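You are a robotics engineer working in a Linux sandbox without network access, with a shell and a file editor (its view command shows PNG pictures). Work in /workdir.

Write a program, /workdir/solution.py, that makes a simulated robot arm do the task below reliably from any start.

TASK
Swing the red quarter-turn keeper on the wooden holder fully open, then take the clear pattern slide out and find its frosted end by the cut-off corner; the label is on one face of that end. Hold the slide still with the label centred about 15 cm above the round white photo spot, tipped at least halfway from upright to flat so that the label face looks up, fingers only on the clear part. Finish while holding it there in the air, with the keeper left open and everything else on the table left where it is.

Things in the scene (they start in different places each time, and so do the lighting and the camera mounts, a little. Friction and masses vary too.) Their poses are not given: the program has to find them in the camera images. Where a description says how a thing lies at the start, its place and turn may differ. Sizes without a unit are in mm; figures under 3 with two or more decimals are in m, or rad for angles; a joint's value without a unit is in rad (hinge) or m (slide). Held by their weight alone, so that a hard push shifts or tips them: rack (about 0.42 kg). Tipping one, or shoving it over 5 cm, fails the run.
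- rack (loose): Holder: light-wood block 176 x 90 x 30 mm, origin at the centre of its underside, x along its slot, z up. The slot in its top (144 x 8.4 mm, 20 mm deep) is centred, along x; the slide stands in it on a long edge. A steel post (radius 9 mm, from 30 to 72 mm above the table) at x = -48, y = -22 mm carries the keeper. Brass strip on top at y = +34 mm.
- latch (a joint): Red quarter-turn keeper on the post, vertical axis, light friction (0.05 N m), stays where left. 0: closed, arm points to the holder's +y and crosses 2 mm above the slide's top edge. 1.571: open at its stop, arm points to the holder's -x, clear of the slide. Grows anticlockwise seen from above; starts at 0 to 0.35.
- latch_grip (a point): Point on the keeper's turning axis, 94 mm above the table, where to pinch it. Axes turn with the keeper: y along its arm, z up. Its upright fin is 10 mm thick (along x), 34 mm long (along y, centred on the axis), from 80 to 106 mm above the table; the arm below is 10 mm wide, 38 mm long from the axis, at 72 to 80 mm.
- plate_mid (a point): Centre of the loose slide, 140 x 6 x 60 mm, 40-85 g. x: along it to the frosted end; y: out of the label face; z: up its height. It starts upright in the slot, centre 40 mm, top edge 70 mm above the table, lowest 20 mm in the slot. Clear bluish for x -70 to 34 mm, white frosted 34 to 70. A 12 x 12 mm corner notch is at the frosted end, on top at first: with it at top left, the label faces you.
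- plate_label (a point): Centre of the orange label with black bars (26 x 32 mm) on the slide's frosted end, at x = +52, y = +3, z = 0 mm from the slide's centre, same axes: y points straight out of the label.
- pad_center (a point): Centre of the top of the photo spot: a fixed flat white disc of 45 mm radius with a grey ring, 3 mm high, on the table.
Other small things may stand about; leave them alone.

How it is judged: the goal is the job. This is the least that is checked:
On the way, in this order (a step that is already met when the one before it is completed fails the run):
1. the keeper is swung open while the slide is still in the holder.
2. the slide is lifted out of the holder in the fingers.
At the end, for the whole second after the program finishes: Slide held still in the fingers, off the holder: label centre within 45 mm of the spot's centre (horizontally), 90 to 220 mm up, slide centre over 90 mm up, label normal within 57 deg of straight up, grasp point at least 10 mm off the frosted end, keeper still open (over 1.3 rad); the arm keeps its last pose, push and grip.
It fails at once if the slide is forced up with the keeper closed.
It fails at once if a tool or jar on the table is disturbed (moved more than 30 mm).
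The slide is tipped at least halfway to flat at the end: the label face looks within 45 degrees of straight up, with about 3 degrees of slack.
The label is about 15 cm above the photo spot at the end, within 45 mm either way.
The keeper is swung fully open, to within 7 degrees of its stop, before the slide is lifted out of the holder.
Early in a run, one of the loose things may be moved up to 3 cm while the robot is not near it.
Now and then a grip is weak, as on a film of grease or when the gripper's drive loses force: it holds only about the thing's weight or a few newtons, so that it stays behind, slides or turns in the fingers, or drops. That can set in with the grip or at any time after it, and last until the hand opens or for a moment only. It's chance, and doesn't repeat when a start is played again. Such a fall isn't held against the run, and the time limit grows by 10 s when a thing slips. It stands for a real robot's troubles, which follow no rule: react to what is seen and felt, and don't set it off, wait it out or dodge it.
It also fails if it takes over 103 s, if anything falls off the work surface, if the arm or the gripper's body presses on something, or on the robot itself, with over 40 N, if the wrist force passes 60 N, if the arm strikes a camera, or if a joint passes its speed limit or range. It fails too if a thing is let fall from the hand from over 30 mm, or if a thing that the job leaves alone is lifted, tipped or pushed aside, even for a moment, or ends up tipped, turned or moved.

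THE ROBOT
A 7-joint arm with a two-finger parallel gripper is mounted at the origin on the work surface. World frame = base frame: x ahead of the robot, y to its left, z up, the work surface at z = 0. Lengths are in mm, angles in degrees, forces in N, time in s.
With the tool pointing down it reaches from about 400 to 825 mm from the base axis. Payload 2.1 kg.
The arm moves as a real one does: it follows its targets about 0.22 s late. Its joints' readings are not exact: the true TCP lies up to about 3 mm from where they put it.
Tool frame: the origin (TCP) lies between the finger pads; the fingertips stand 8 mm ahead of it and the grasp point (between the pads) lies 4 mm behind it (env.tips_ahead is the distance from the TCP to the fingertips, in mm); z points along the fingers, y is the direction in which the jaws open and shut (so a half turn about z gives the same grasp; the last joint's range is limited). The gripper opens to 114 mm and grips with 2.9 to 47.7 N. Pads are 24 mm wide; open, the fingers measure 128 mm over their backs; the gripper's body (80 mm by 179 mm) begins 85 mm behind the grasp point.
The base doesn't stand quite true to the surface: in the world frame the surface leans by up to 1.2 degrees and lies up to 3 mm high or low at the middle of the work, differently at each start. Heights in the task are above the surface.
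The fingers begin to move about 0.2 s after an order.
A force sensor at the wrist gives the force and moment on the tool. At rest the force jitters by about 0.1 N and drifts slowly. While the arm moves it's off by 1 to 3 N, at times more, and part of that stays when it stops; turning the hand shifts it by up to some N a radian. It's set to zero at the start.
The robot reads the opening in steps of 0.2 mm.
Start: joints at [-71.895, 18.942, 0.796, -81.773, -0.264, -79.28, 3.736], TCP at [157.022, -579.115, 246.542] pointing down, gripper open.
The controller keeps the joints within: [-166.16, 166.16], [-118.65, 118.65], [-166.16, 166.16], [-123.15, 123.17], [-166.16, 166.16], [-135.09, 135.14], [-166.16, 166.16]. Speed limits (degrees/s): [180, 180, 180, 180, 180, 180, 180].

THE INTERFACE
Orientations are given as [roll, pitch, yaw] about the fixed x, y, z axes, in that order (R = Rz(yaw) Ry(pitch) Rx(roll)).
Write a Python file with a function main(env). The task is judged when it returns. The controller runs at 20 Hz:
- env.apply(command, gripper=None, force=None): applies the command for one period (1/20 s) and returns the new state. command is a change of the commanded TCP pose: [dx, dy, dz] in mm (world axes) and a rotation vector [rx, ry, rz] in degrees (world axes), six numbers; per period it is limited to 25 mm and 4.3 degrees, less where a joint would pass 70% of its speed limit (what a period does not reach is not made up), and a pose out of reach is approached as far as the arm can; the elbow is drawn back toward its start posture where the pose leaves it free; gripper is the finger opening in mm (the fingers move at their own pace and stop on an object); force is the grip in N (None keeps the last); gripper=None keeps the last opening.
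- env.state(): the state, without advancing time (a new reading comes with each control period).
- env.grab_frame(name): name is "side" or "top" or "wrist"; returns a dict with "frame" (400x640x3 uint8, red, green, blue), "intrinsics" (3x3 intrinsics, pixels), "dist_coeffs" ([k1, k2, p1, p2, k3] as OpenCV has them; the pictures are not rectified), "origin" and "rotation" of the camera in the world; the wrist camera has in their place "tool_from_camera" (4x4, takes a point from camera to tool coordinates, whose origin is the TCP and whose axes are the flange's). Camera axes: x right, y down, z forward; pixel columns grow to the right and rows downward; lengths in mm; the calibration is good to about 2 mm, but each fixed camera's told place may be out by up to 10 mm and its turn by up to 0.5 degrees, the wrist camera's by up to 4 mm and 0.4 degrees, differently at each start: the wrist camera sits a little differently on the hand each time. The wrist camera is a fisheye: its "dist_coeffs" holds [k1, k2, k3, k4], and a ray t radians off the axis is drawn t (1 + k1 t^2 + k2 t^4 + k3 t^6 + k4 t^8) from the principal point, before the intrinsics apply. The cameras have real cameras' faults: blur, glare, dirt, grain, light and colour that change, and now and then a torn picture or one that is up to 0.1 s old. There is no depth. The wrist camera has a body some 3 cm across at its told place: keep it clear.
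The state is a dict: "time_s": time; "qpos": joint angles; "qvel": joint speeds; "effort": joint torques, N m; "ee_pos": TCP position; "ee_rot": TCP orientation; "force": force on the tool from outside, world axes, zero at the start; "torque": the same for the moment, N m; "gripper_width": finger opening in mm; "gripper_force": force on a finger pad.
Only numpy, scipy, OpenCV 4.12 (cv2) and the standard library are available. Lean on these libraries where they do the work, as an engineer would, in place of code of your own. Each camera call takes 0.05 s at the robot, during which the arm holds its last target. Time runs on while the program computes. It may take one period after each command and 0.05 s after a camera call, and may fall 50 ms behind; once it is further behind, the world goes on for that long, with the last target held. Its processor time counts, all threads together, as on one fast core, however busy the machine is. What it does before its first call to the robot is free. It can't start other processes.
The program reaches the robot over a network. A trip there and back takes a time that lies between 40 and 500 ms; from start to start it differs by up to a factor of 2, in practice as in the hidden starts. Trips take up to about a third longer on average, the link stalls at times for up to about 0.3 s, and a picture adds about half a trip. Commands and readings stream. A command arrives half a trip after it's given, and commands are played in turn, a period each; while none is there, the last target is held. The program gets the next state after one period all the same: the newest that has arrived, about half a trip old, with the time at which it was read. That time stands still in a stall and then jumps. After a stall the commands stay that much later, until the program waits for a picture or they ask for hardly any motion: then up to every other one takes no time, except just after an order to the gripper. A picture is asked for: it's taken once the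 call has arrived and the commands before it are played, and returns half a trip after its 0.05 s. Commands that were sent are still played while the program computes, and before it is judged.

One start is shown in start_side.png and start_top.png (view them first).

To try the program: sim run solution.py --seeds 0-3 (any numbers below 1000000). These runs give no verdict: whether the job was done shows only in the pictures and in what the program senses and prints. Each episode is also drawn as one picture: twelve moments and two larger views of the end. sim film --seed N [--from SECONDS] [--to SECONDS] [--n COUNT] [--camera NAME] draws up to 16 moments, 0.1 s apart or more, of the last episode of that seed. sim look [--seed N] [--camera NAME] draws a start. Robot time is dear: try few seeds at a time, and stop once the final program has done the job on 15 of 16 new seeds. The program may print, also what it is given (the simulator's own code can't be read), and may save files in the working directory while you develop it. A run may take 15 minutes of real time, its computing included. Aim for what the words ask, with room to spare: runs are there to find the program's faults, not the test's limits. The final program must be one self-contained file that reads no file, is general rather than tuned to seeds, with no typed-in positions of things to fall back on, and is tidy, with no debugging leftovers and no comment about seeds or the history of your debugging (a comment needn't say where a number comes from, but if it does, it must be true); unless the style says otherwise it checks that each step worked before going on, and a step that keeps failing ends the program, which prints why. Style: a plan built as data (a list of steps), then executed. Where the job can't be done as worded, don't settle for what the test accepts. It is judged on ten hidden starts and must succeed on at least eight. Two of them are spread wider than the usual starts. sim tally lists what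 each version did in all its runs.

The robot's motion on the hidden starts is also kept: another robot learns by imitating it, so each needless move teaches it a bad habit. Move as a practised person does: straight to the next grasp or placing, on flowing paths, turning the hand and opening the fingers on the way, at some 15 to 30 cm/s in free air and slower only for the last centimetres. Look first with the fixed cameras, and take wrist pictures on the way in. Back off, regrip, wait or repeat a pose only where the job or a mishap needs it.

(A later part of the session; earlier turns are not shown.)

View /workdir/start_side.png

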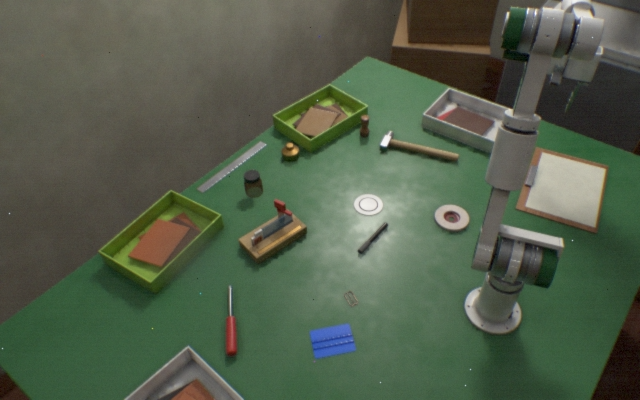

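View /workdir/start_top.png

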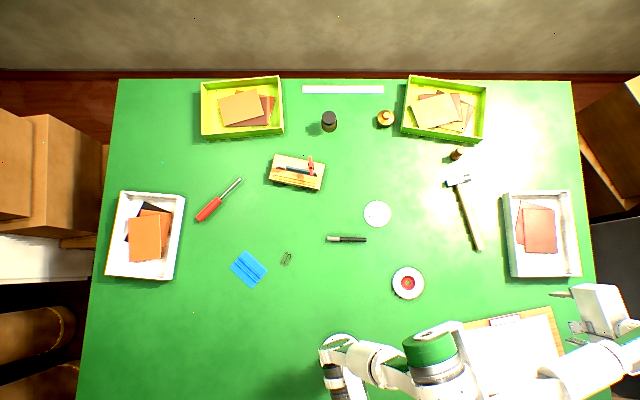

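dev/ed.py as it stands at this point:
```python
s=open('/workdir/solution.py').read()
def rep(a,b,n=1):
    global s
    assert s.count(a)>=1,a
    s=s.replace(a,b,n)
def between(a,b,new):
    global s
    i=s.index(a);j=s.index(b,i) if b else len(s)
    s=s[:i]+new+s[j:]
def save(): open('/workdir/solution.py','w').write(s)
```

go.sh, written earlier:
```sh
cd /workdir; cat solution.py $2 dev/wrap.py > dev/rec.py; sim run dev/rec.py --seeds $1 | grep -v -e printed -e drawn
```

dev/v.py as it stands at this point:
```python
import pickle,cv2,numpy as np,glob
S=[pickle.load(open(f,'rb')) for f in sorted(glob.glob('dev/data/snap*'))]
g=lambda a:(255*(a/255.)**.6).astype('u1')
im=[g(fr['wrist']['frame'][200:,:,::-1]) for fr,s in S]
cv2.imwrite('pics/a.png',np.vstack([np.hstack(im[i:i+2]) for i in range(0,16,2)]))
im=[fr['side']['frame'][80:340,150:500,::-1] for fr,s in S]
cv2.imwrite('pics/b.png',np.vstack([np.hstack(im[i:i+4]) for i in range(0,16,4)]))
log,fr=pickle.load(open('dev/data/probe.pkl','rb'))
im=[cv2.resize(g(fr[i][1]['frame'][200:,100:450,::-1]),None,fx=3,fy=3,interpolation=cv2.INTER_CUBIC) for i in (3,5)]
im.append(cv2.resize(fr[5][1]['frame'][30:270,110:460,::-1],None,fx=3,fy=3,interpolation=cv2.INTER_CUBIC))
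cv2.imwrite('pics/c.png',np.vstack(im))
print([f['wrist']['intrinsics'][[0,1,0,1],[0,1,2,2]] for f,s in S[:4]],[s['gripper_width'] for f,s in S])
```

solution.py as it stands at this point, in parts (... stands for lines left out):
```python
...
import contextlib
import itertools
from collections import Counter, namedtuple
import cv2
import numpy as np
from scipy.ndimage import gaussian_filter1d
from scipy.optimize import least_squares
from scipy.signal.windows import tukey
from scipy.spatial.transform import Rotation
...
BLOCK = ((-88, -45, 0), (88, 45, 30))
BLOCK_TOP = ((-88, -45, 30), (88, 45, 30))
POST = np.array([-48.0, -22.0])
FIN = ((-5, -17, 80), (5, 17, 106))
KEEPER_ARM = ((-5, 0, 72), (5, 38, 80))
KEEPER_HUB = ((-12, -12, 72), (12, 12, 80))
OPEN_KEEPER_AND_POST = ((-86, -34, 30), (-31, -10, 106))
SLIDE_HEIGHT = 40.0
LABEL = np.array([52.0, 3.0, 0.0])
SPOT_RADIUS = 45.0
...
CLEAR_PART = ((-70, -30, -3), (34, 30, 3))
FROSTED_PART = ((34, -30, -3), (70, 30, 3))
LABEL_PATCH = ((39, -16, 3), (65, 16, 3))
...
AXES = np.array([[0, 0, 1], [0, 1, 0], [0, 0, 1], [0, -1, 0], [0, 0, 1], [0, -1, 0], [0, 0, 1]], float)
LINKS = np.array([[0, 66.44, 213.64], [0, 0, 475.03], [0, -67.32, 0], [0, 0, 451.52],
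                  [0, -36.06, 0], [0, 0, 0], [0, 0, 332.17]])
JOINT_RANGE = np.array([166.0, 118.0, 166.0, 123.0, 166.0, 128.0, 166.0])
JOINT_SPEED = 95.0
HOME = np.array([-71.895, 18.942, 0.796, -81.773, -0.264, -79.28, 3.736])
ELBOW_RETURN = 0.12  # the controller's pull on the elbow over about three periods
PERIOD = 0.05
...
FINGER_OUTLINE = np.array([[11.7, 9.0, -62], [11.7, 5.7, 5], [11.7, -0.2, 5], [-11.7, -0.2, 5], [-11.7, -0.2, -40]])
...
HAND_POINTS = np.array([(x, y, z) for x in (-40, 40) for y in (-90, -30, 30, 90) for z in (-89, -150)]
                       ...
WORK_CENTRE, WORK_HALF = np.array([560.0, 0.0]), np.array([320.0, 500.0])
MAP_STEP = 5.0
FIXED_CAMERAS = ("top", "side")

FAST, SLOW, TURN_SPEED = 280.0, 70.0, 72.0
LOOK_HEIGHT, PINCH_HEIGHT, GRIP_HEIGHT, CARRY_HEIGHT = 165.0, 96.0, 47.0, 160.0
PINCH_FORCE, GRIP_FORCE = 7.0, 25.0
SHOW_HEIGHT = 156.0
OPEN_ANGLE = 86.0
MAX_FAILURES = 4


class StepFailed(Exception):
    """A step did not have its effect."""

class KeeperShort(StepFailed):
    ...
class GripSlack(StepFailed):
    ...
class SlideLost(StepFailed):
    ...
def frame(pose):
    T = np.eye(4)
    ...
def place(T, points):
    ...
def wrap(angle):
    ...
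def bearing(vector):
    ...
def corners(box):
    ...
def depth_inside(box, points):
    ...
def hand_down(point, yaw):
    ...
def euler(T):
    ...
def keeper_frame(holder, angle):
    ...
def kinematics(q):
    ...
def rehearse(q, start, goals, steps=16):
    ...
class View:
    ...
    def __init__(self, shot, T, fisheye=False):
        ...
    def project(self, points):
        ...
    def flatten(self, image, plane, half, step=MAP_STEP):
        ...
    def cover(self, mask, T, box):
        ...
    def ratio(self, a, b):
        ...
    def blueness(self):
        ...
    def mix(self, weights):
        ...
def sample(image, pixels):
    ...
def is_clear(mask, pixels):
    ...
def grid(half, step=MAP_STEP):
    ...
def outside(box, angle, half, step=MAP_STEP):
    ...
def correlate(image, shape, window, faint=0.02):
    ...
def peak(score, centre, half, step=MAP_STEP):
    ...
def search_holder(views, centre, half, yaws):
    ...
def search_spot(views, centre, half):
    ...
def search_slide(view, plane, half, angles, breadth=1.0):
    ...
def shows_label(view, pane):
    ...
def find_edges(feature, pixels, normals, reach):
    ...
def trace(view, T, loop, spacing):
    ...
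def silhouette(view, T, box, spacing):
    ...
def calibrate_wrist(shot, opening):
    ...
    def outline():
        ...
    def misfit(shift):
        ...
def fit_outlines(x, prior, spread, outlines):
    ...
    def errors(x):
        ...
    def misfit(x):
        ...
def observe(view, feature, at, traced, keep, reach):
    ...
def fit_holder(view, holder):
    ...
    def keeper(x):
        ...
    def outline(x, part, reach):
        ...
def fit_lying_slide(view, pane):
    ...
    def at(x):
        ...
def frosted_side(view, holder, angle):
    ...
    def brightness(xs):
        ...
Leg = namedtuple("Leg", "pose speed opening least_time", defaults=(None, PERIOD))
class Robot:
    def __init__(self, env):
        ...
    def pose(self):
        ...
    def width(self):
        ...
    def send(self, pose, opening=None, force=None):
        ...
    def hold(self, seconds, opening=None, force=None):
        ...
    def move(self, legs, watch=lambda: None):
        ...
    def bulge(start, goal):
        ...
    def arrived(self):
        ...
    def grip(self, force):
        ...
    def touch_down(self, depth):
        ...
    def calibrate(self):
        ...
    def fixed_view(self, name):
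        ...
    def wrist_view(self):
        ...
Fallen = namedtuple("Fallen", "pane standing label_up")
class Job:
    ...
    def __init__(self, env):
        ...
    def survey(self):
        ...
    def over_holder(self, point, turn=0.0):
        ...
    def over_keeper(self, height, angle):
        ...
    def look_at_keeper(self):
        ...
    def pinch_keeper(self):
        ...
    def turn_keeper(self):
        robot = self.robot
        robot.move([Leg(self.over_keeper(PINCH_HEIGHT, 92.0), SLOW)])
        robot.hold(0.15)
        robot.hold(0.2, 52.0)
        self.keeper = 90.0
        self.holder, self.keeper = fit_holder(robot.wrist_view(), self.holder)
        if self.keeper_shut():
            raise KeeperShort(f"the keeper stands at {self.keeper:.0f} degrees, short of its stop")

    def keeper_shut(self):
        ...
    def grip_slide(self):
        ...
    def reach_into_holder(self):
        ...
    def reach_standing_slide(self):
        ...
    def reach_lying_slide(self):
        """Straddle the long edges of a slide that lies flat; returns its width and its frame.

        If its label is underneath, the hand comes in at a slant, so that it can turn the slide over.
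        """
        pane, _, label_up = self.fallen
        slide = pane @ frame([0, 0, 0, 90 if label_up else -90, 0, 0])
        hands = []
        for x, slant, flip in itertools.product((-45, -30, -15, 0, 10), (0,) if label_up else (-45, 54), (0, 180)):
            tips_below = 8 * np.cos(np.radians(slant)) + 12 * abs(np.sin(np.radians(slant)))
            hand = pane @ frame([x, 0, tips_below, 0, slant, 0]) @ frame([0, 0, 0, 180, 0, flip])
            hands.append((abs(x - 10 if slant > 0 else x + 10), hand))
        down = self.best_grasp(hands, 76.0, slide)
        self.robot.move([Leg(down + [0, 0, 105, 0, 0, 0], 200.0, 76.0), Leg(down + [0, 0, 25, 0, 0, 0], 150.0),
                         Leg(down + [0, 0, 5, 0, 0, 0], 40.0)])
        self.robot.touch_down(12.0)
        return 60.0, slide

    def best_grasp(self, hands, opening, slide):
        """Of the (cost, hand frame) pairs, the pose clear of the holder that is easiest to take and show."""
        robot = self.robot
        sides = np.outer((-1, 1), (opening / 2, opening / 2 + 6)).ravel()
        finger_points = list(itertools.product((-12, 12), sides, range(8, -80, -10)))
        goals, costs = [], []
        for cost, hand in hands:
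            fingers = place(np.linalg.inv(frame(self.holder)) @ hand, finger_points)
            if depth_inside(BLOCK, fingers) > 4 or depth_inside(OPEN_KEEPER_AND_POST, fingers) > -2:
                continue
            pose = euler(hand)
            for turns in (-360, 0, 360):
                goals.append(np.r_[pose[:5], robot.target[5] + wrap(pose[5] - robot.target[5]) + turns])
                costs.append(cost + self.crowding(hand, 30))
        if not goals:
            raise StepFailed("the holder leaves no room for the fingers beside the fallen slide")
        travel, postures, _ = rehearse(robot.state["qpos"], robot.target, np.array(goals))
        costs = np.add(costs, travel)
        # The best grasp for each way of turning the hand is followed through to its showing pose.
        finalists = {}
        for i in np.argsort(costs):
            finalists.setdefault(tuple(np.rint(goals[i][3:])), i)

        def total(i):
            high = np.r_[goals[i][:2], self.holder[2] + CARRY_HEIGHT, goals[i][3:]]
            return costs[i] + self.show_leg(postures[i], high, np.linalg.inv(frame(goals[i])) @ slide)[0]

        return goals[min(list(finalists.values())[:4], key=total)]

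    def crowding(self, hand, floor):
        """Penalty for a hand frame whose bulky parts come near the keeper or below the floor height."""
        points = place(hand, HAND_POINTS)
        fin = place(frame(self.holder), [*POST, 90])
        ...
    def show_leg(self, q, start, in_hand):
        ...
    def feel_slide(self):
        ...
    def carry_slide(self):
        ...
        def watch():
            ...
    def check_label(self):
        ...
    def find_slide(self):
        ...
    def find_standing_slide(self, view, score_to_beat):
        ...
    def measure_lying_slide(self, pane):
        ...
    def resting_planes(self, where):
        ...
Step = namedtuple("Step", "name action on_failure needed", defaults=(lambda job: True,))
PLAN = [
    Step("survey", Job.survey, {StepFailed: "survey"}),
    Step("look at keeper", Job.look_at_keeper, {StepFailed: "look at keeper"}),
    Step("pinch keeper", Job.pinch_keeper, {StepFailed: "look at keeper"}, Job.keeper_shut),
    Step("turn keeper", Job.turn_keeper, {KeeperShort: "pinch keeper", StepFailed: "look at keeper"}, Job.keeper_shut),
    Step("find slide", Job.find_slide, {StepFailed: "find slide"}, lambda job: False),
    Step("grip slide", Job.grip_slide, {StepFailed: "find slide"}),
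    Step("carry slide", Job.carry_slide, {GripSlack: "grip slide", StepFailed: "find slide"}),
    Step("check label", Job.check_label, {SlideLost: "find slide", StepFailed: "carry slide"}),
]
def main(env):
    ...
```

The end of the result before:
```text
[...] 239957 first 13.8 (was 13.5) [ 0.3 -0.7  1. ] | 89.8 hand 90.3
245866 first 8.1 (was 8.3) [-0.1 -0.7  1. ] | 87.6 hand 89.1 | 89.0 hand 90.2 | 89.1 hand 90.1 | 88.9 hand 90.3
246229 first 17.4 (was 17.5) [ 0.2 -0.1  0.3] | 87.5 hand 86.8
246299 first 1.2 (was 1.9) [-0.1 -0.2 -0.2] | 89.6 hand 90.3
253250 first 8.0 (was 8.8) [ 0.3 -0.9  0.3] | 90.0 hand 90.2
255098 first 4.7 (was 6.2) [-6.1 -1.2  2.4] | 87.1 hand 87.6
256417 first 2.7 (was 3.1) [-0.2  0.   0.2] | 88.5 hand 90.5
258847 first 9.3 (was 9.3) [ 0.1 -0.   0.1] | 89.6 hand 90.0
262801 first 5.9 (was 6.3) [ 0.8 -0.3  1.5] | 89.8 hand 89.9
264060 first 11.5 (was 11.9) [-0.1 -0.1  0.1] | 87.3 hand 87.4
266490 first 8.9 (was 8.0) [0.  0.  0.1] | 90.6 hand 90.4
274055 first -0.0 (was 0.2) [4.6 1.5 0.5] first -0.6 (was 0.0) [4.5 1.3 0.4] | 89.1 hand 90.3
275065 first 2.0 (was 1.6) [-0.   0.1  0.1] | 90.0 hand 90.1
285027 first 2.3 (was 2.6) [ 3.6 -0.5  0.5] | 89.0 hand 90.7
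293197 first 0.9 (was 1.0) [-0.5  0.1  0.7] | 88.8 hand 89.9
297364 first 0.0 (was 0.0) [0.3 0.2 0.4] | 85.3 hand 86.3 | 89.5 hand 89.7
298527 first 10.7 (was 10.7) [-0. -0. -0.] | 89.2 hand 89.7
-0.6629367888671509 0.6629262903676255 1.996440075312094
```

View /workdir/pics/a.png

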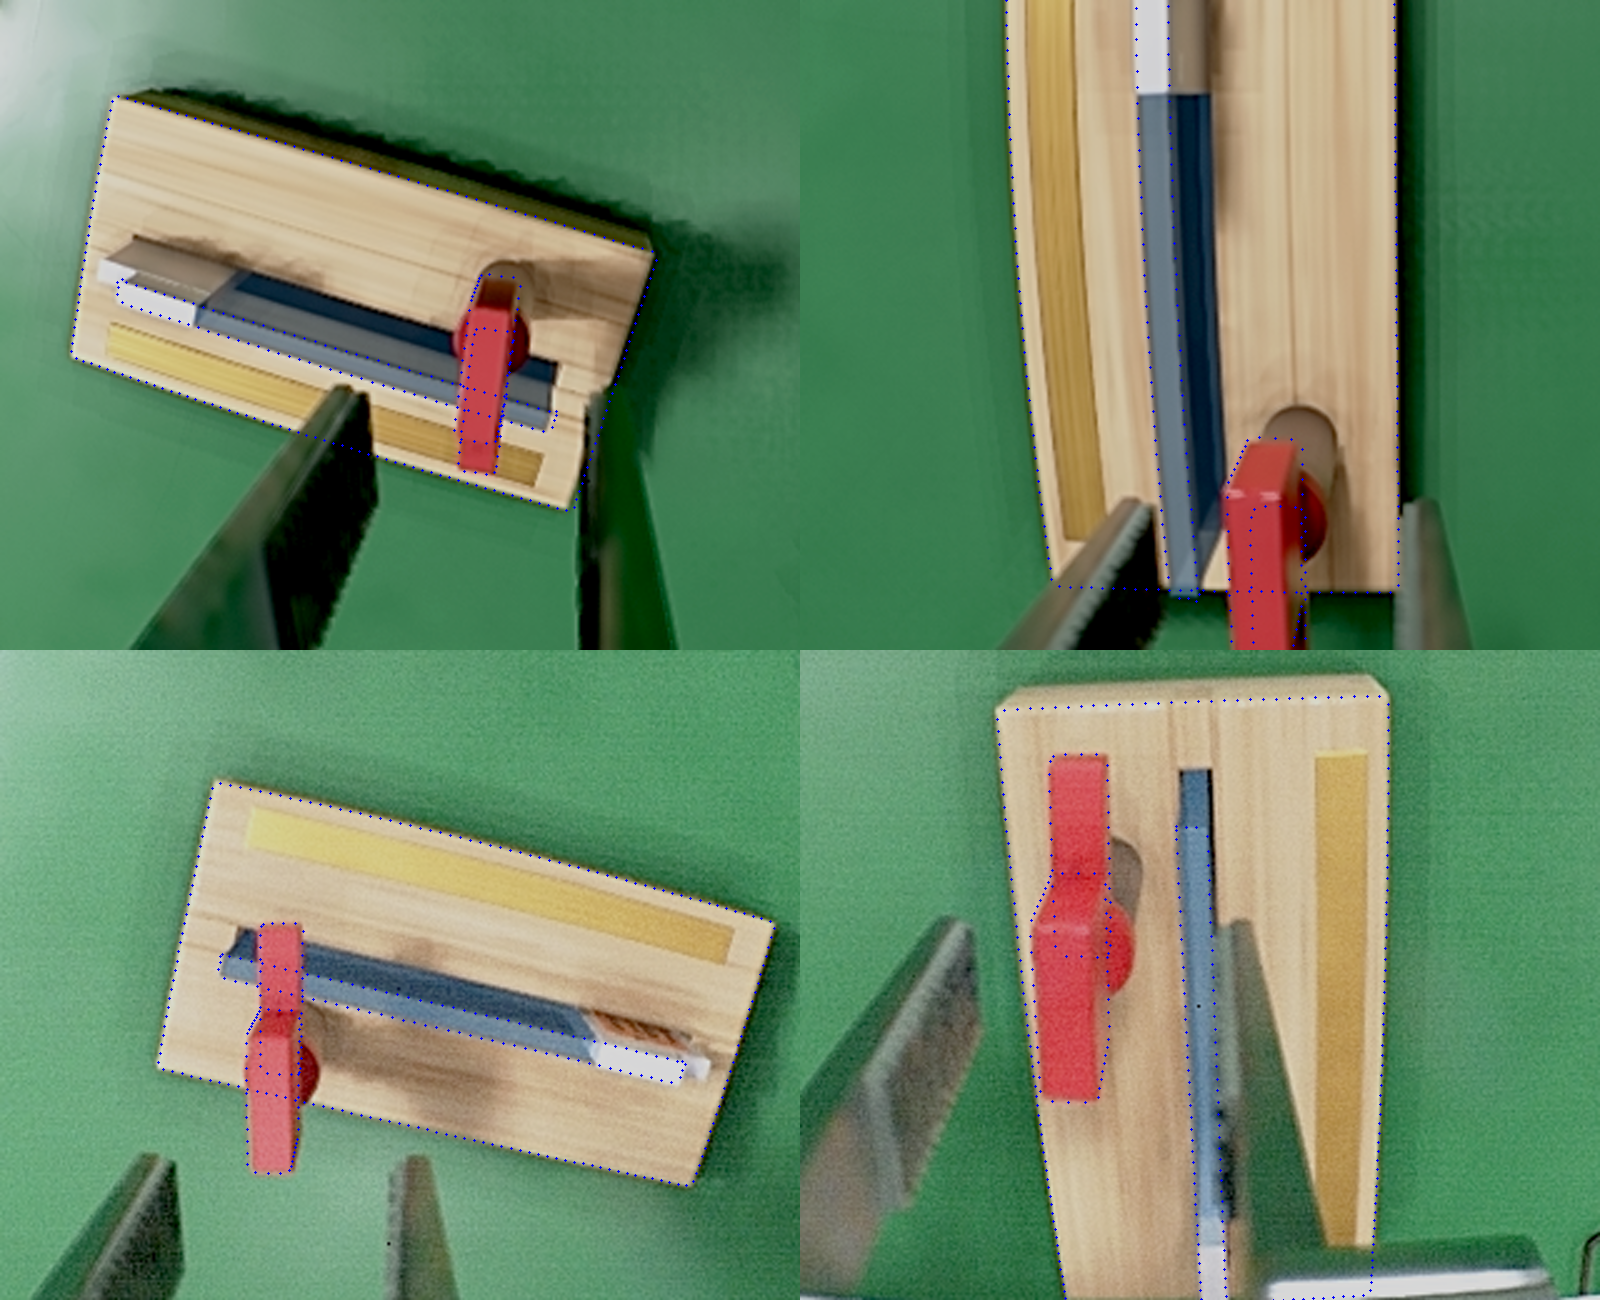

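```bash
cd /workdir/dev; python3 - <<'E'
from ed import *
between("        self.keeper = 90.0\n","        if self.keeper_shut():\n            raise KeeperShort",'''        pinched = robot.width() < 11 and robot.state["gripper_force"] > 0.7 * PINCH_FORCE
        self.keeper = 90.0
        self.holder, self.keeper = fit_holder(robot.wrist_view(), self.holder)
        # A fin that was pinched to the end turned with the hand, whose yaw is the finer measure.
        by_hand = min(90 + robot.pose()[5] - self.over_keeper(0, 90)[5], 90.0)
        if pinched and abs(by_hand - self.keeper) < 10:
            self.keeper = by_hand
''')
rep("min(90 + robot.pose()[5] - self.over_keeper(0, 90)[5], 90.0)","min(90 + wrap(robot.pose()[5] - self.over_keeper(0, 90)[5]), 90.0)")
rep("OPEN_ANGLE = 86.0","OPEN_ANGLE = 86.5")
rep('''        for x, slant, flip in itertools.product((-45, -30, -15, 0, 10), (0,) if label_up else (-45, 54), (0, 180)):
''','''        slants = (0,) if label_up else (-45, 44, 54)
        for x, slant, flip in itertools.product((-45, -30, -15, 0, 10), slants, (0, 180)):
''')
rep('''            finalists.setdefault(tuple(np.rint(goals[i][3:])), i)
''','''            if (np.abs(postures[i]) < JOINT_RANGE + 2).all():
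                finalists.setdefault(tuple(np.rint(goals[i][3:])), i)
        if not finalists:
            raise StepFailed("the arm cannot reach round the fallen slide")
''')
rep("list(finalists.values())[:4]","list(finalists.values())[:6]")
save()
E
cd ..; bash dev/go.sh 3,19 dev/hook.py
```

```text
seed 3: ran (18.37 s, 0.52 s of it while the program computed)
  peaks (forces smoothed over 0.04 s; joint_speed as a share of its limit): {'wrist_N': 6.21, 'joint_speed': 0.37}
    survey          t1.0 cpu0.33 H [570. 135.   0.   0.   0.  45.] k10.0 err [ 2.5  2.1 -4.5] w113.6 F0.0
    look at keeper  t5.1 cpu0.38 H [575.4 135.5   2.1  -0.1  -0.4  37.5] k8.1 err [-0.2 -4.1  0. ] w40.1 F2.1
    pinch keeper    t6.6 cpu0.04 H [575.4 135.5   2.1  -0.1  -0.4  37.5] k8.1 err [-0.2  1.3 -0. ] w10.0 F2.4
    turn keeper     t9.2 cpu0.18 H [573.4 139.1  -0.   -0.2  -0.6  40.6] k88.8 err [-0.4 -0.6 -0.5] w51.8 F6.3
    shifted
    grip slide      t10.9 cpu0.05 H [573.4 139.1  -0.   -0.2  -0.6  40.6] k88.8 err [ 0.2 -1.3  0.3] w5.8 F2.0
    carry slide     t14.6 cpu0.15 H [573.4 139.1  -0.   -0.2  -0.6  40.6] k88.8 err [ 5.1 30.7  1.3] w5.8 F3.9
    check label     t15.6 cpu0.18 H [573.4 139.1  -0.   -0.2  -0.6  40.6] k88.8 err [-0.9 -1.2 -0.6] w5.8 F2.0
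    'check label' failed: the label is 33 mm from its place. Going on with 'carry slide'.
    carry slide     t15.9 cpu0.06 H [573.4 139.1  -0.   -0.2  -0.6  40.6] k88.8 err [ -9.1  29.6 -10.6] w5.8 F1.0
    check label     t17.0 cpu0.16 H [573.4 139.1  -0.   -0.2  -0.6  40.6] k88.8 err [ 0.   0.3 -0.1] w5.8 F2.3
    Done: the keeper is open and the label is held face up over the photo spot.
    key 245866 q [-60.7  38.3   9.7 -87.7  52.3 -90.8 -39.8]
seed 19: ran (22.75 s, 0.99 s of it while the program computed)
  peaks (forces smoothed over 0.04 s; joint_speed as a share of its limit): {'wrist_N': 8.56, 'joint_speed': 0.36}
    survey          t1.0 cpu0.30 H [530. 255.   0.   0.   0. 210.] k10.0 err [ 2.3  2.3 -2. ] w113.6 F0.0
    look at keeper  t6.0 cpu0.38 H [524.3 248.2   2.3  -0.1   0.4 205.5] k8.9 err [ 1.1 -3.2  0. ] w40.1 F2.4
    pinch keeper    t7.6 cpu0.04 H [524.3 248.2   2.3  -0.1   0.4 205.5] k8.9 err [-2.8  1.6 -0.1] w10.2 F3.2
    turn keeper     t10.2 cpu0.15 H [531.3 247.    3.3  -0.2   0.5 205.9] k90.0 err [-0.2  0.2 -0.5] w51.6 F8.5
    grip slide      t11.8 cpu0.05 H [531.3 247.    3.3  -0.2   0.5 205.9] k90.0 err [ 0.2 -1.1  0.1] w5.8 F1.8
    drop
    carry slide     t13.4 cpu0.09 H [531.3 247.    3.3  -0.2   0.5 205.9] k90.0 err [13.1 62.6  1.5] w0.5 F3.5
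    'carry slide' failed: the slide slipped out of the fingers. Going on with 'find slide'.
    find slide      t15.3 cpu1.04 H [533.4 248.3   2.3  -0.3   0.7 205.9] k90.4 err [-0.5 -0.6  0.3] w76.0 F2.0
    grip slide      t17.5 cpu0.12 H [533.4 248.3   2.3  -0.3   0.7 205.9] k90.4 err [ 0.2 -0.3  0.2] w5.8 F2.0
    carry slide     t20.4 cpu0.13 H [533.4 248.3   2.3  -0.3   0.7 205.9] k90.4 err [14.4 58.5  0.6] w5.8 F2.6
    check label     t21.4 cpu0.14 H [533.4 248.3   2.3  -0.3   0.7 205.9] k90.4 err [ 0.1 -0.   0.1] w5.8 F2.9
    Done: the keeper is open and the label is held face up over the photo spot.
    key 266490 q [  34.9   34.5  -21.5 -109.1  -43.5  -81.5   51.6]
2 run
```

```bash
cd /workdir; cat > dev/ends.py <<'E'
import sys,glob,os,cv2,numpy as np
ims=[]
for s in range(int(sys.argv[1]),int(sys.argv[2])+1):
    f=max(glob.glob(f'pics/film_*_{s}.png'),key=os.path.getmtime);im=cv2.imread(f)[675:];im=cv2.resize(im,None,fx=.8,fy=.8,interpolation=cv2.INTER_AREA)
    cv2.putText(im,str(s),(400,30),0,1,(0,255,255),2);ims.append(im)
cv2.imwrite('pics/a.png',np.vstack([np.hstack(ims[i:i+2]) for i in range(0,len(ims),2)]))
E
sim run solution.py --seeds 100-107 | grep -v -e printed -e drawn; python3 dev/ends.py 100 107
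```

View /workdir/pics/a.png

```text
seed 100: ran (16.53 s, 0.39 s of it while the program computed)
  peaks (forces smoothed over 0.04 s; joint_speed as a share of its limit): {'wrist_N': 10.16, 'joint_speed': 0.39}
    Done: the keeper is open and the label is held face up over the photo spot.
seed 101: ran (17.22 s, 0.4 s of it while the program computed)
  peaks (forces smoothed over 0.04 s; joint_speed as a share of its limit): {'wrist_N': 5.51, 'joint_speed': 0.37}
    Done: the keeper is open and the label is held face up over the photo spot.
seed 102: ran (19.17 s, 0.44 s of it while the program computed)
  peaks (forces smoothed over 0.04 s; joint_speed as a share of its limit): {'wrist_N': 6.33, 'joint_speed': 0.52}
    Done: the keeper is open and the label is held face up over the photo spot.
seed 103: ran (20.32 s, 0.25 s of it while the program computed)
  peaks (forces smoothed over 0.04 s; joint_speed as a share of its limit): {'wrist_N': 5.25, 'joint_speed': 0.37}
    'turn keeper' failed: the keeper stands at 85 degrees, short of its stop. Going on with 'pinch keeper'.
    Done: the keeper is open and the label is held face up over the photo spot.
seed 104: ran (17.78 s, 0.47 s of it while the program computed)
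  peaks (forces smoothed over 0.04 s; joint_speed as a share of its limit): {'wrist_N': 6.62, 'joint_speed': 0.5}
    Done: the keeper is open and the label is held face up over the photo spot.
seed 105: ran (18.42 s, 0.38 s of it while the program computed)
  peaks (forces smoothed over 0.04 s; joint_speed as a share of its limit): {'wrist_N': 7.93, 'joint_speed': 0.37}
    Done: the keeper is open and the label is held face up over the photo spot.
seed 106: ran (17.92 s, 0.38 s of it while the program computed)
  peaks (forces smoothed over 0.04 s; joint_speed as a share of its limit): {'wrist_N': 9.04, 'joint_speed': 0.39}
    Done: the keeper is open and the label is held face up over the photo spot.
seed 107: ran (18.1 s, 0.33 s of it while the program computed)
  peaks (forces smoothed over 0.04 s; joint_speed as a share of its limit): {'wrist_N': 8.82, 'joint_speed': 0.37}
    Done: the keeper is open and the label is held face up over the photo spot.
8 run
```

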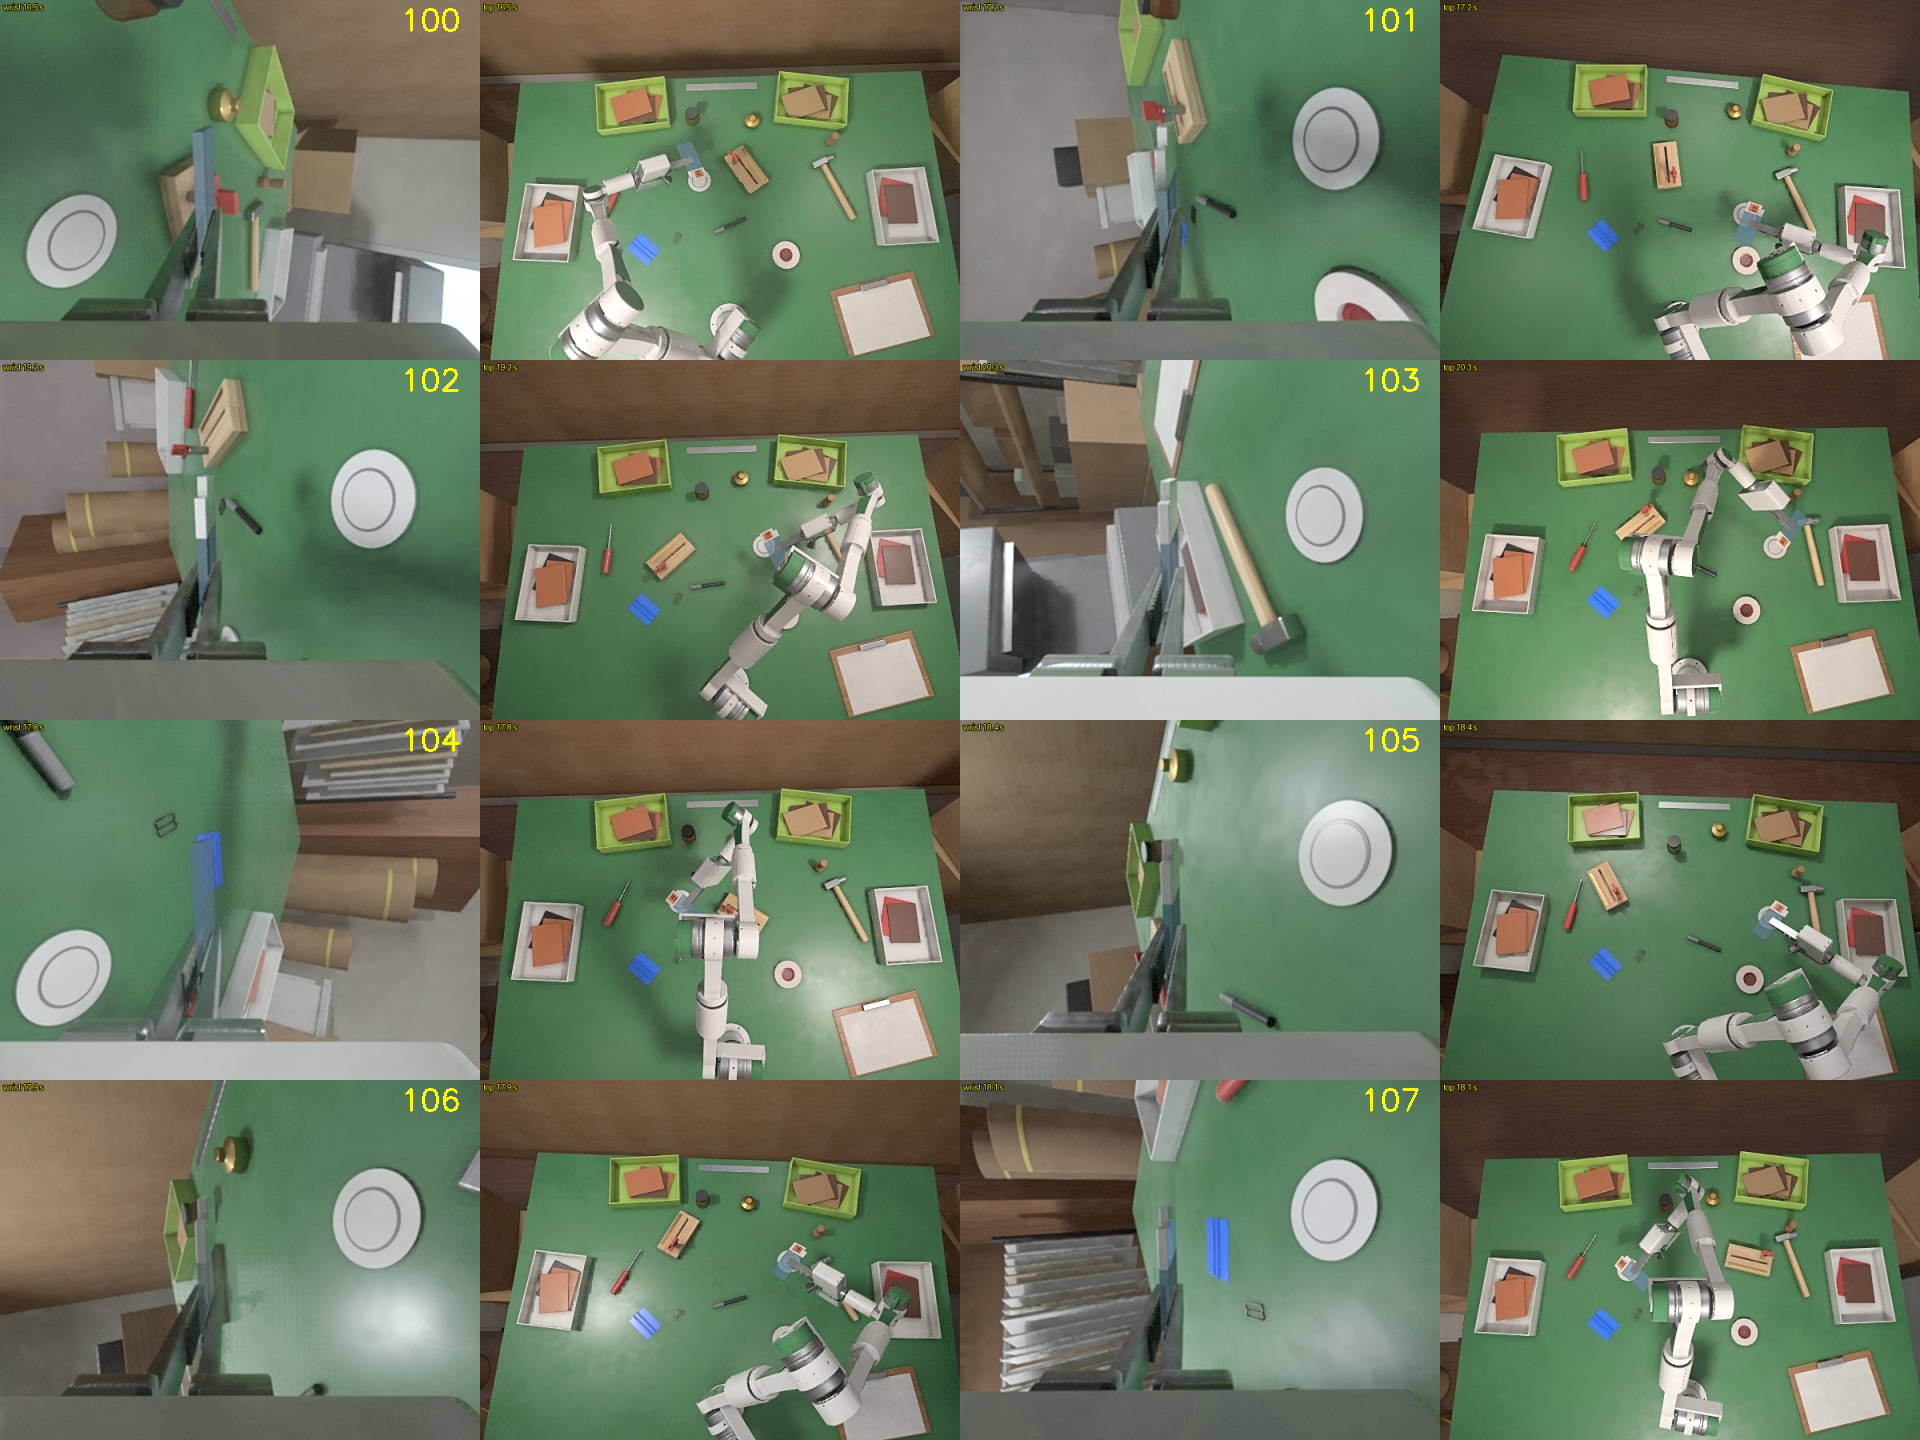

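```bash
cd /workdir; sim run solution.py --seeds 108-115 | grep -v -e printed -e drawn; python3 dev/ends.py 108 115
```

View /workdir/pics/a.png

```text
seed 108: ran (18.43 s, 0.35 s of it while the program computed)
  peaks (forces smoothed over 0.04 s; joint_speed as a share of its limit): {'wrist_N': 10.82, 'joint_speed': 0.51}
    Done: the keeper is open and the label is held face up over the photo spot.
seed 109: ran (15.4 s, 0.33 s of it while the program computed)
  peaks (forces smoothed over 0.04 s; joint_speed as a share of its limit): {'wrist_N': 10.04, 'joint_speed': 0.37}
    Done: the keeper is open and the label is held face up over the photo spot.
seed 110: ran (17.69 s, 0.34 s of it while the program computed)
  peaks (forces smoothed over 0.04 s; joint_speed as a share of its limit): {'wrist_N': 7.22, 'joint_speed': 0.36}
    Done: the keeper is open and the label is held face up over the photo spot.
seed 111: ran (18.57 s, 0.38 s of it while the program computed)
  peaks (forces smoothed over 0.04 s; joint_speed as a share of its limit): {'wrist_N': 5.21, 'joint_speed': 0.37}
    Done: the keeper is open and the label is held face up over the photo spot.
seed 112: ran (15.98 s, 0.28 s of it while the program computed)
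  peaks (forces smoothed over 0.04 s; joint_speed as a share of its limit): {'wrist_N': 9.85, 'joint_speed': 0.36}
    Done: the keeper is open and the label is held face up over the photo spot.
seed 113: ran (18.15 s, 0.41 s of it while the program computed)
  peaks (forces smoothed over 0.04 s; joint_speed as a share of its limit): {'wrist_N': 6.05, 'joint_speed': 0.37}
    Done: the keeper is open and the label is held face up over the photo spot.
seed 114: ran (17.99 s, 0.38 s of it while the program computed)
  peaks (forces smoothed over 0.04 s; joint_speed as a share of its limit): {'wrist_N': 5.55, 'joint_speed': 0.38}
    Done: the keeper is open and the label is held face up over the photo spot.
seed 115: ran (16.12 s, 0.37 s of it while the program computed)
  peaks (forces smoothed over 0.04 s; joint_speed as a share of its limit): {'wrist_N': 9.91, 'joint_speed': 0.38}
    Done: the keeper is open and the label is held face up over the photo spot.
8 run
```

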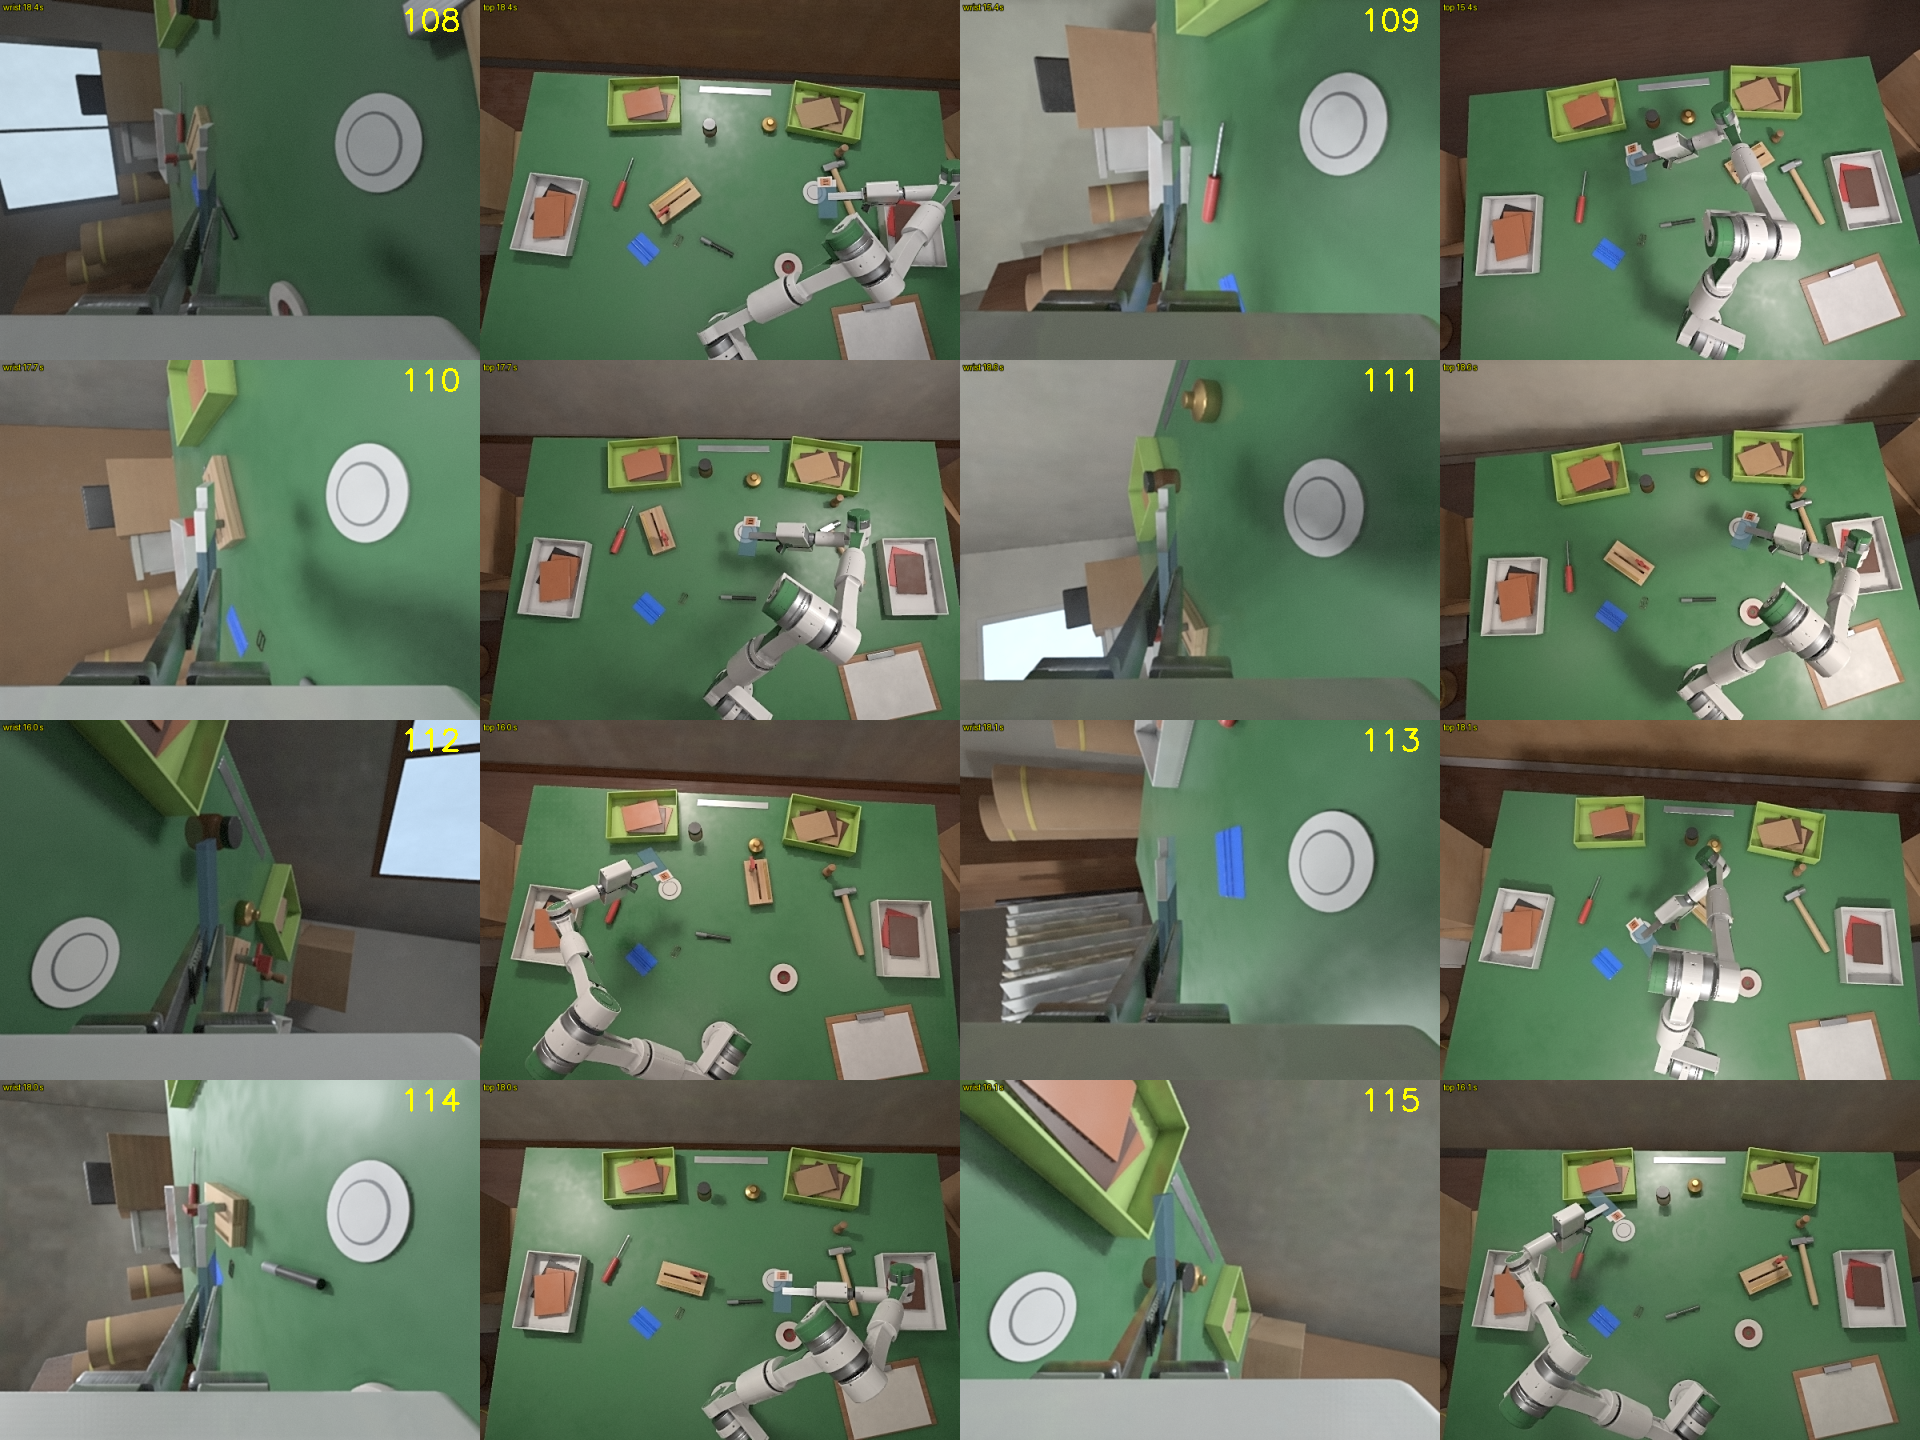

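```bash
cd /workdir; sim film --seed 109 --from 13.9 --to 15.4 --n 6 --camera wrist; cp $(ls -t pics/*.png | head -1) pics/b.png; sim tally | tail -25; python3 - <<'E'
src=open('dev/plan.py').read().split('rng=')[0]; exec(src)
class Weak(Env):
    f=25
    def state(s): return {**Env.state(s),'gripper_force':s.f}
e=Weak();j=Job(e);r=j.robot;j.holder=np.r_[550,200,0,0,0,30.];j.spot=np.r_[520,-200.];j.open_yaw=30;j.frosted=1
r.move([Leg(j.over_keeper(96,90),FAST)]);j.grip_slide();z=r.target[2];e.f=2.4
try: j.carry_slide()
except GripSlack as w: print('slack at rise %.1f'%(r.target[2]-z),w)
e.f=25;j.grip_slide();print(r.target[2]-z);j.carry_slide();print(j.label_goal)
E
grep -n -i -E "seed|debug|pickle|open\(" solution.py; wc -l solution.py; awk 'length>120' solution.py; rm -rf __pycache__
```

View /workdir/pics/b.png

```text
picture: /workdir/pics/part_0_109.png
version 1, dev/probe.py: 1 runs, on seeds 2; peak wrist force 1 N, highest fall 0 mm, largest shift of a thing to be left alone 0 mm
version 2, dev/snap.py: 16 runs, on seeds 0-15; peak wrist force 1 N, highest fall 0 mm, largest shift of a thing to be left alone 0 mm
version 3, dev/rec.py: 2 runs, on seeds 1-2; peak wrist force 11 N, highest fall 0 mm, largest shift of a thing to be left alone 0 mm
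version 4, dev/rec.py: 8 runs, on seeds 4-11; peak wrist force 11 N, highest fall 0 mm, largest shift of a thing to be left alone 0 mm
version 5, dev/rec.py: 4 runs, on seeds 4,7,10,12; peak wrist force 61 N, highest fall 93 mm, largest shift of a thing to be left alone 0 mm
version 6, dev/rec.py: 4 runs, on seeds 4,10,13-14; peak wrist force 10 N, highest fall 39 mm, largest shift of a thing to be left alone 0 mm
version 7, dev/rec.py: 5 runs, on seeds 13,16-19; peak wrist force 12 N, highest fall 78 mm, largest shift of a thing to be left alone 0 mm
version 8, dev/rec.py: 2 runs, on seeds 3,19; peak wrist force 8 N, highest fall 16 mm, largest shift of a thing to be left alone 0 mm
version 9, dev/rec.py: 2 runs, on seeds 3,19; peak wrist force 9 N, highest fall 26 mm, largest shift of a thing to be left alone 0 mm
version 10, solution.py as it stands: 16 runs, on seeds 100-115; peak wrist force 11 N, highest fall 0 mm, largest shift of a thing to be left alone 0 mm
slack at rise 1.9 the grip went slack before the slide was lifted
0.0
[ 520. -200.  156.]
934 solution.py
```

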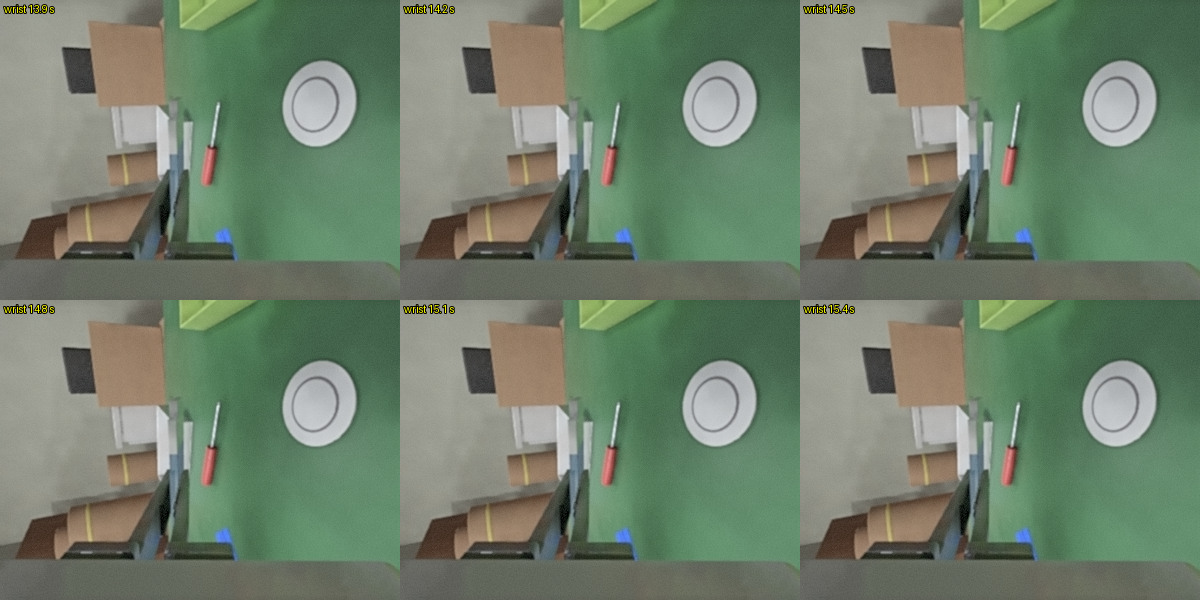

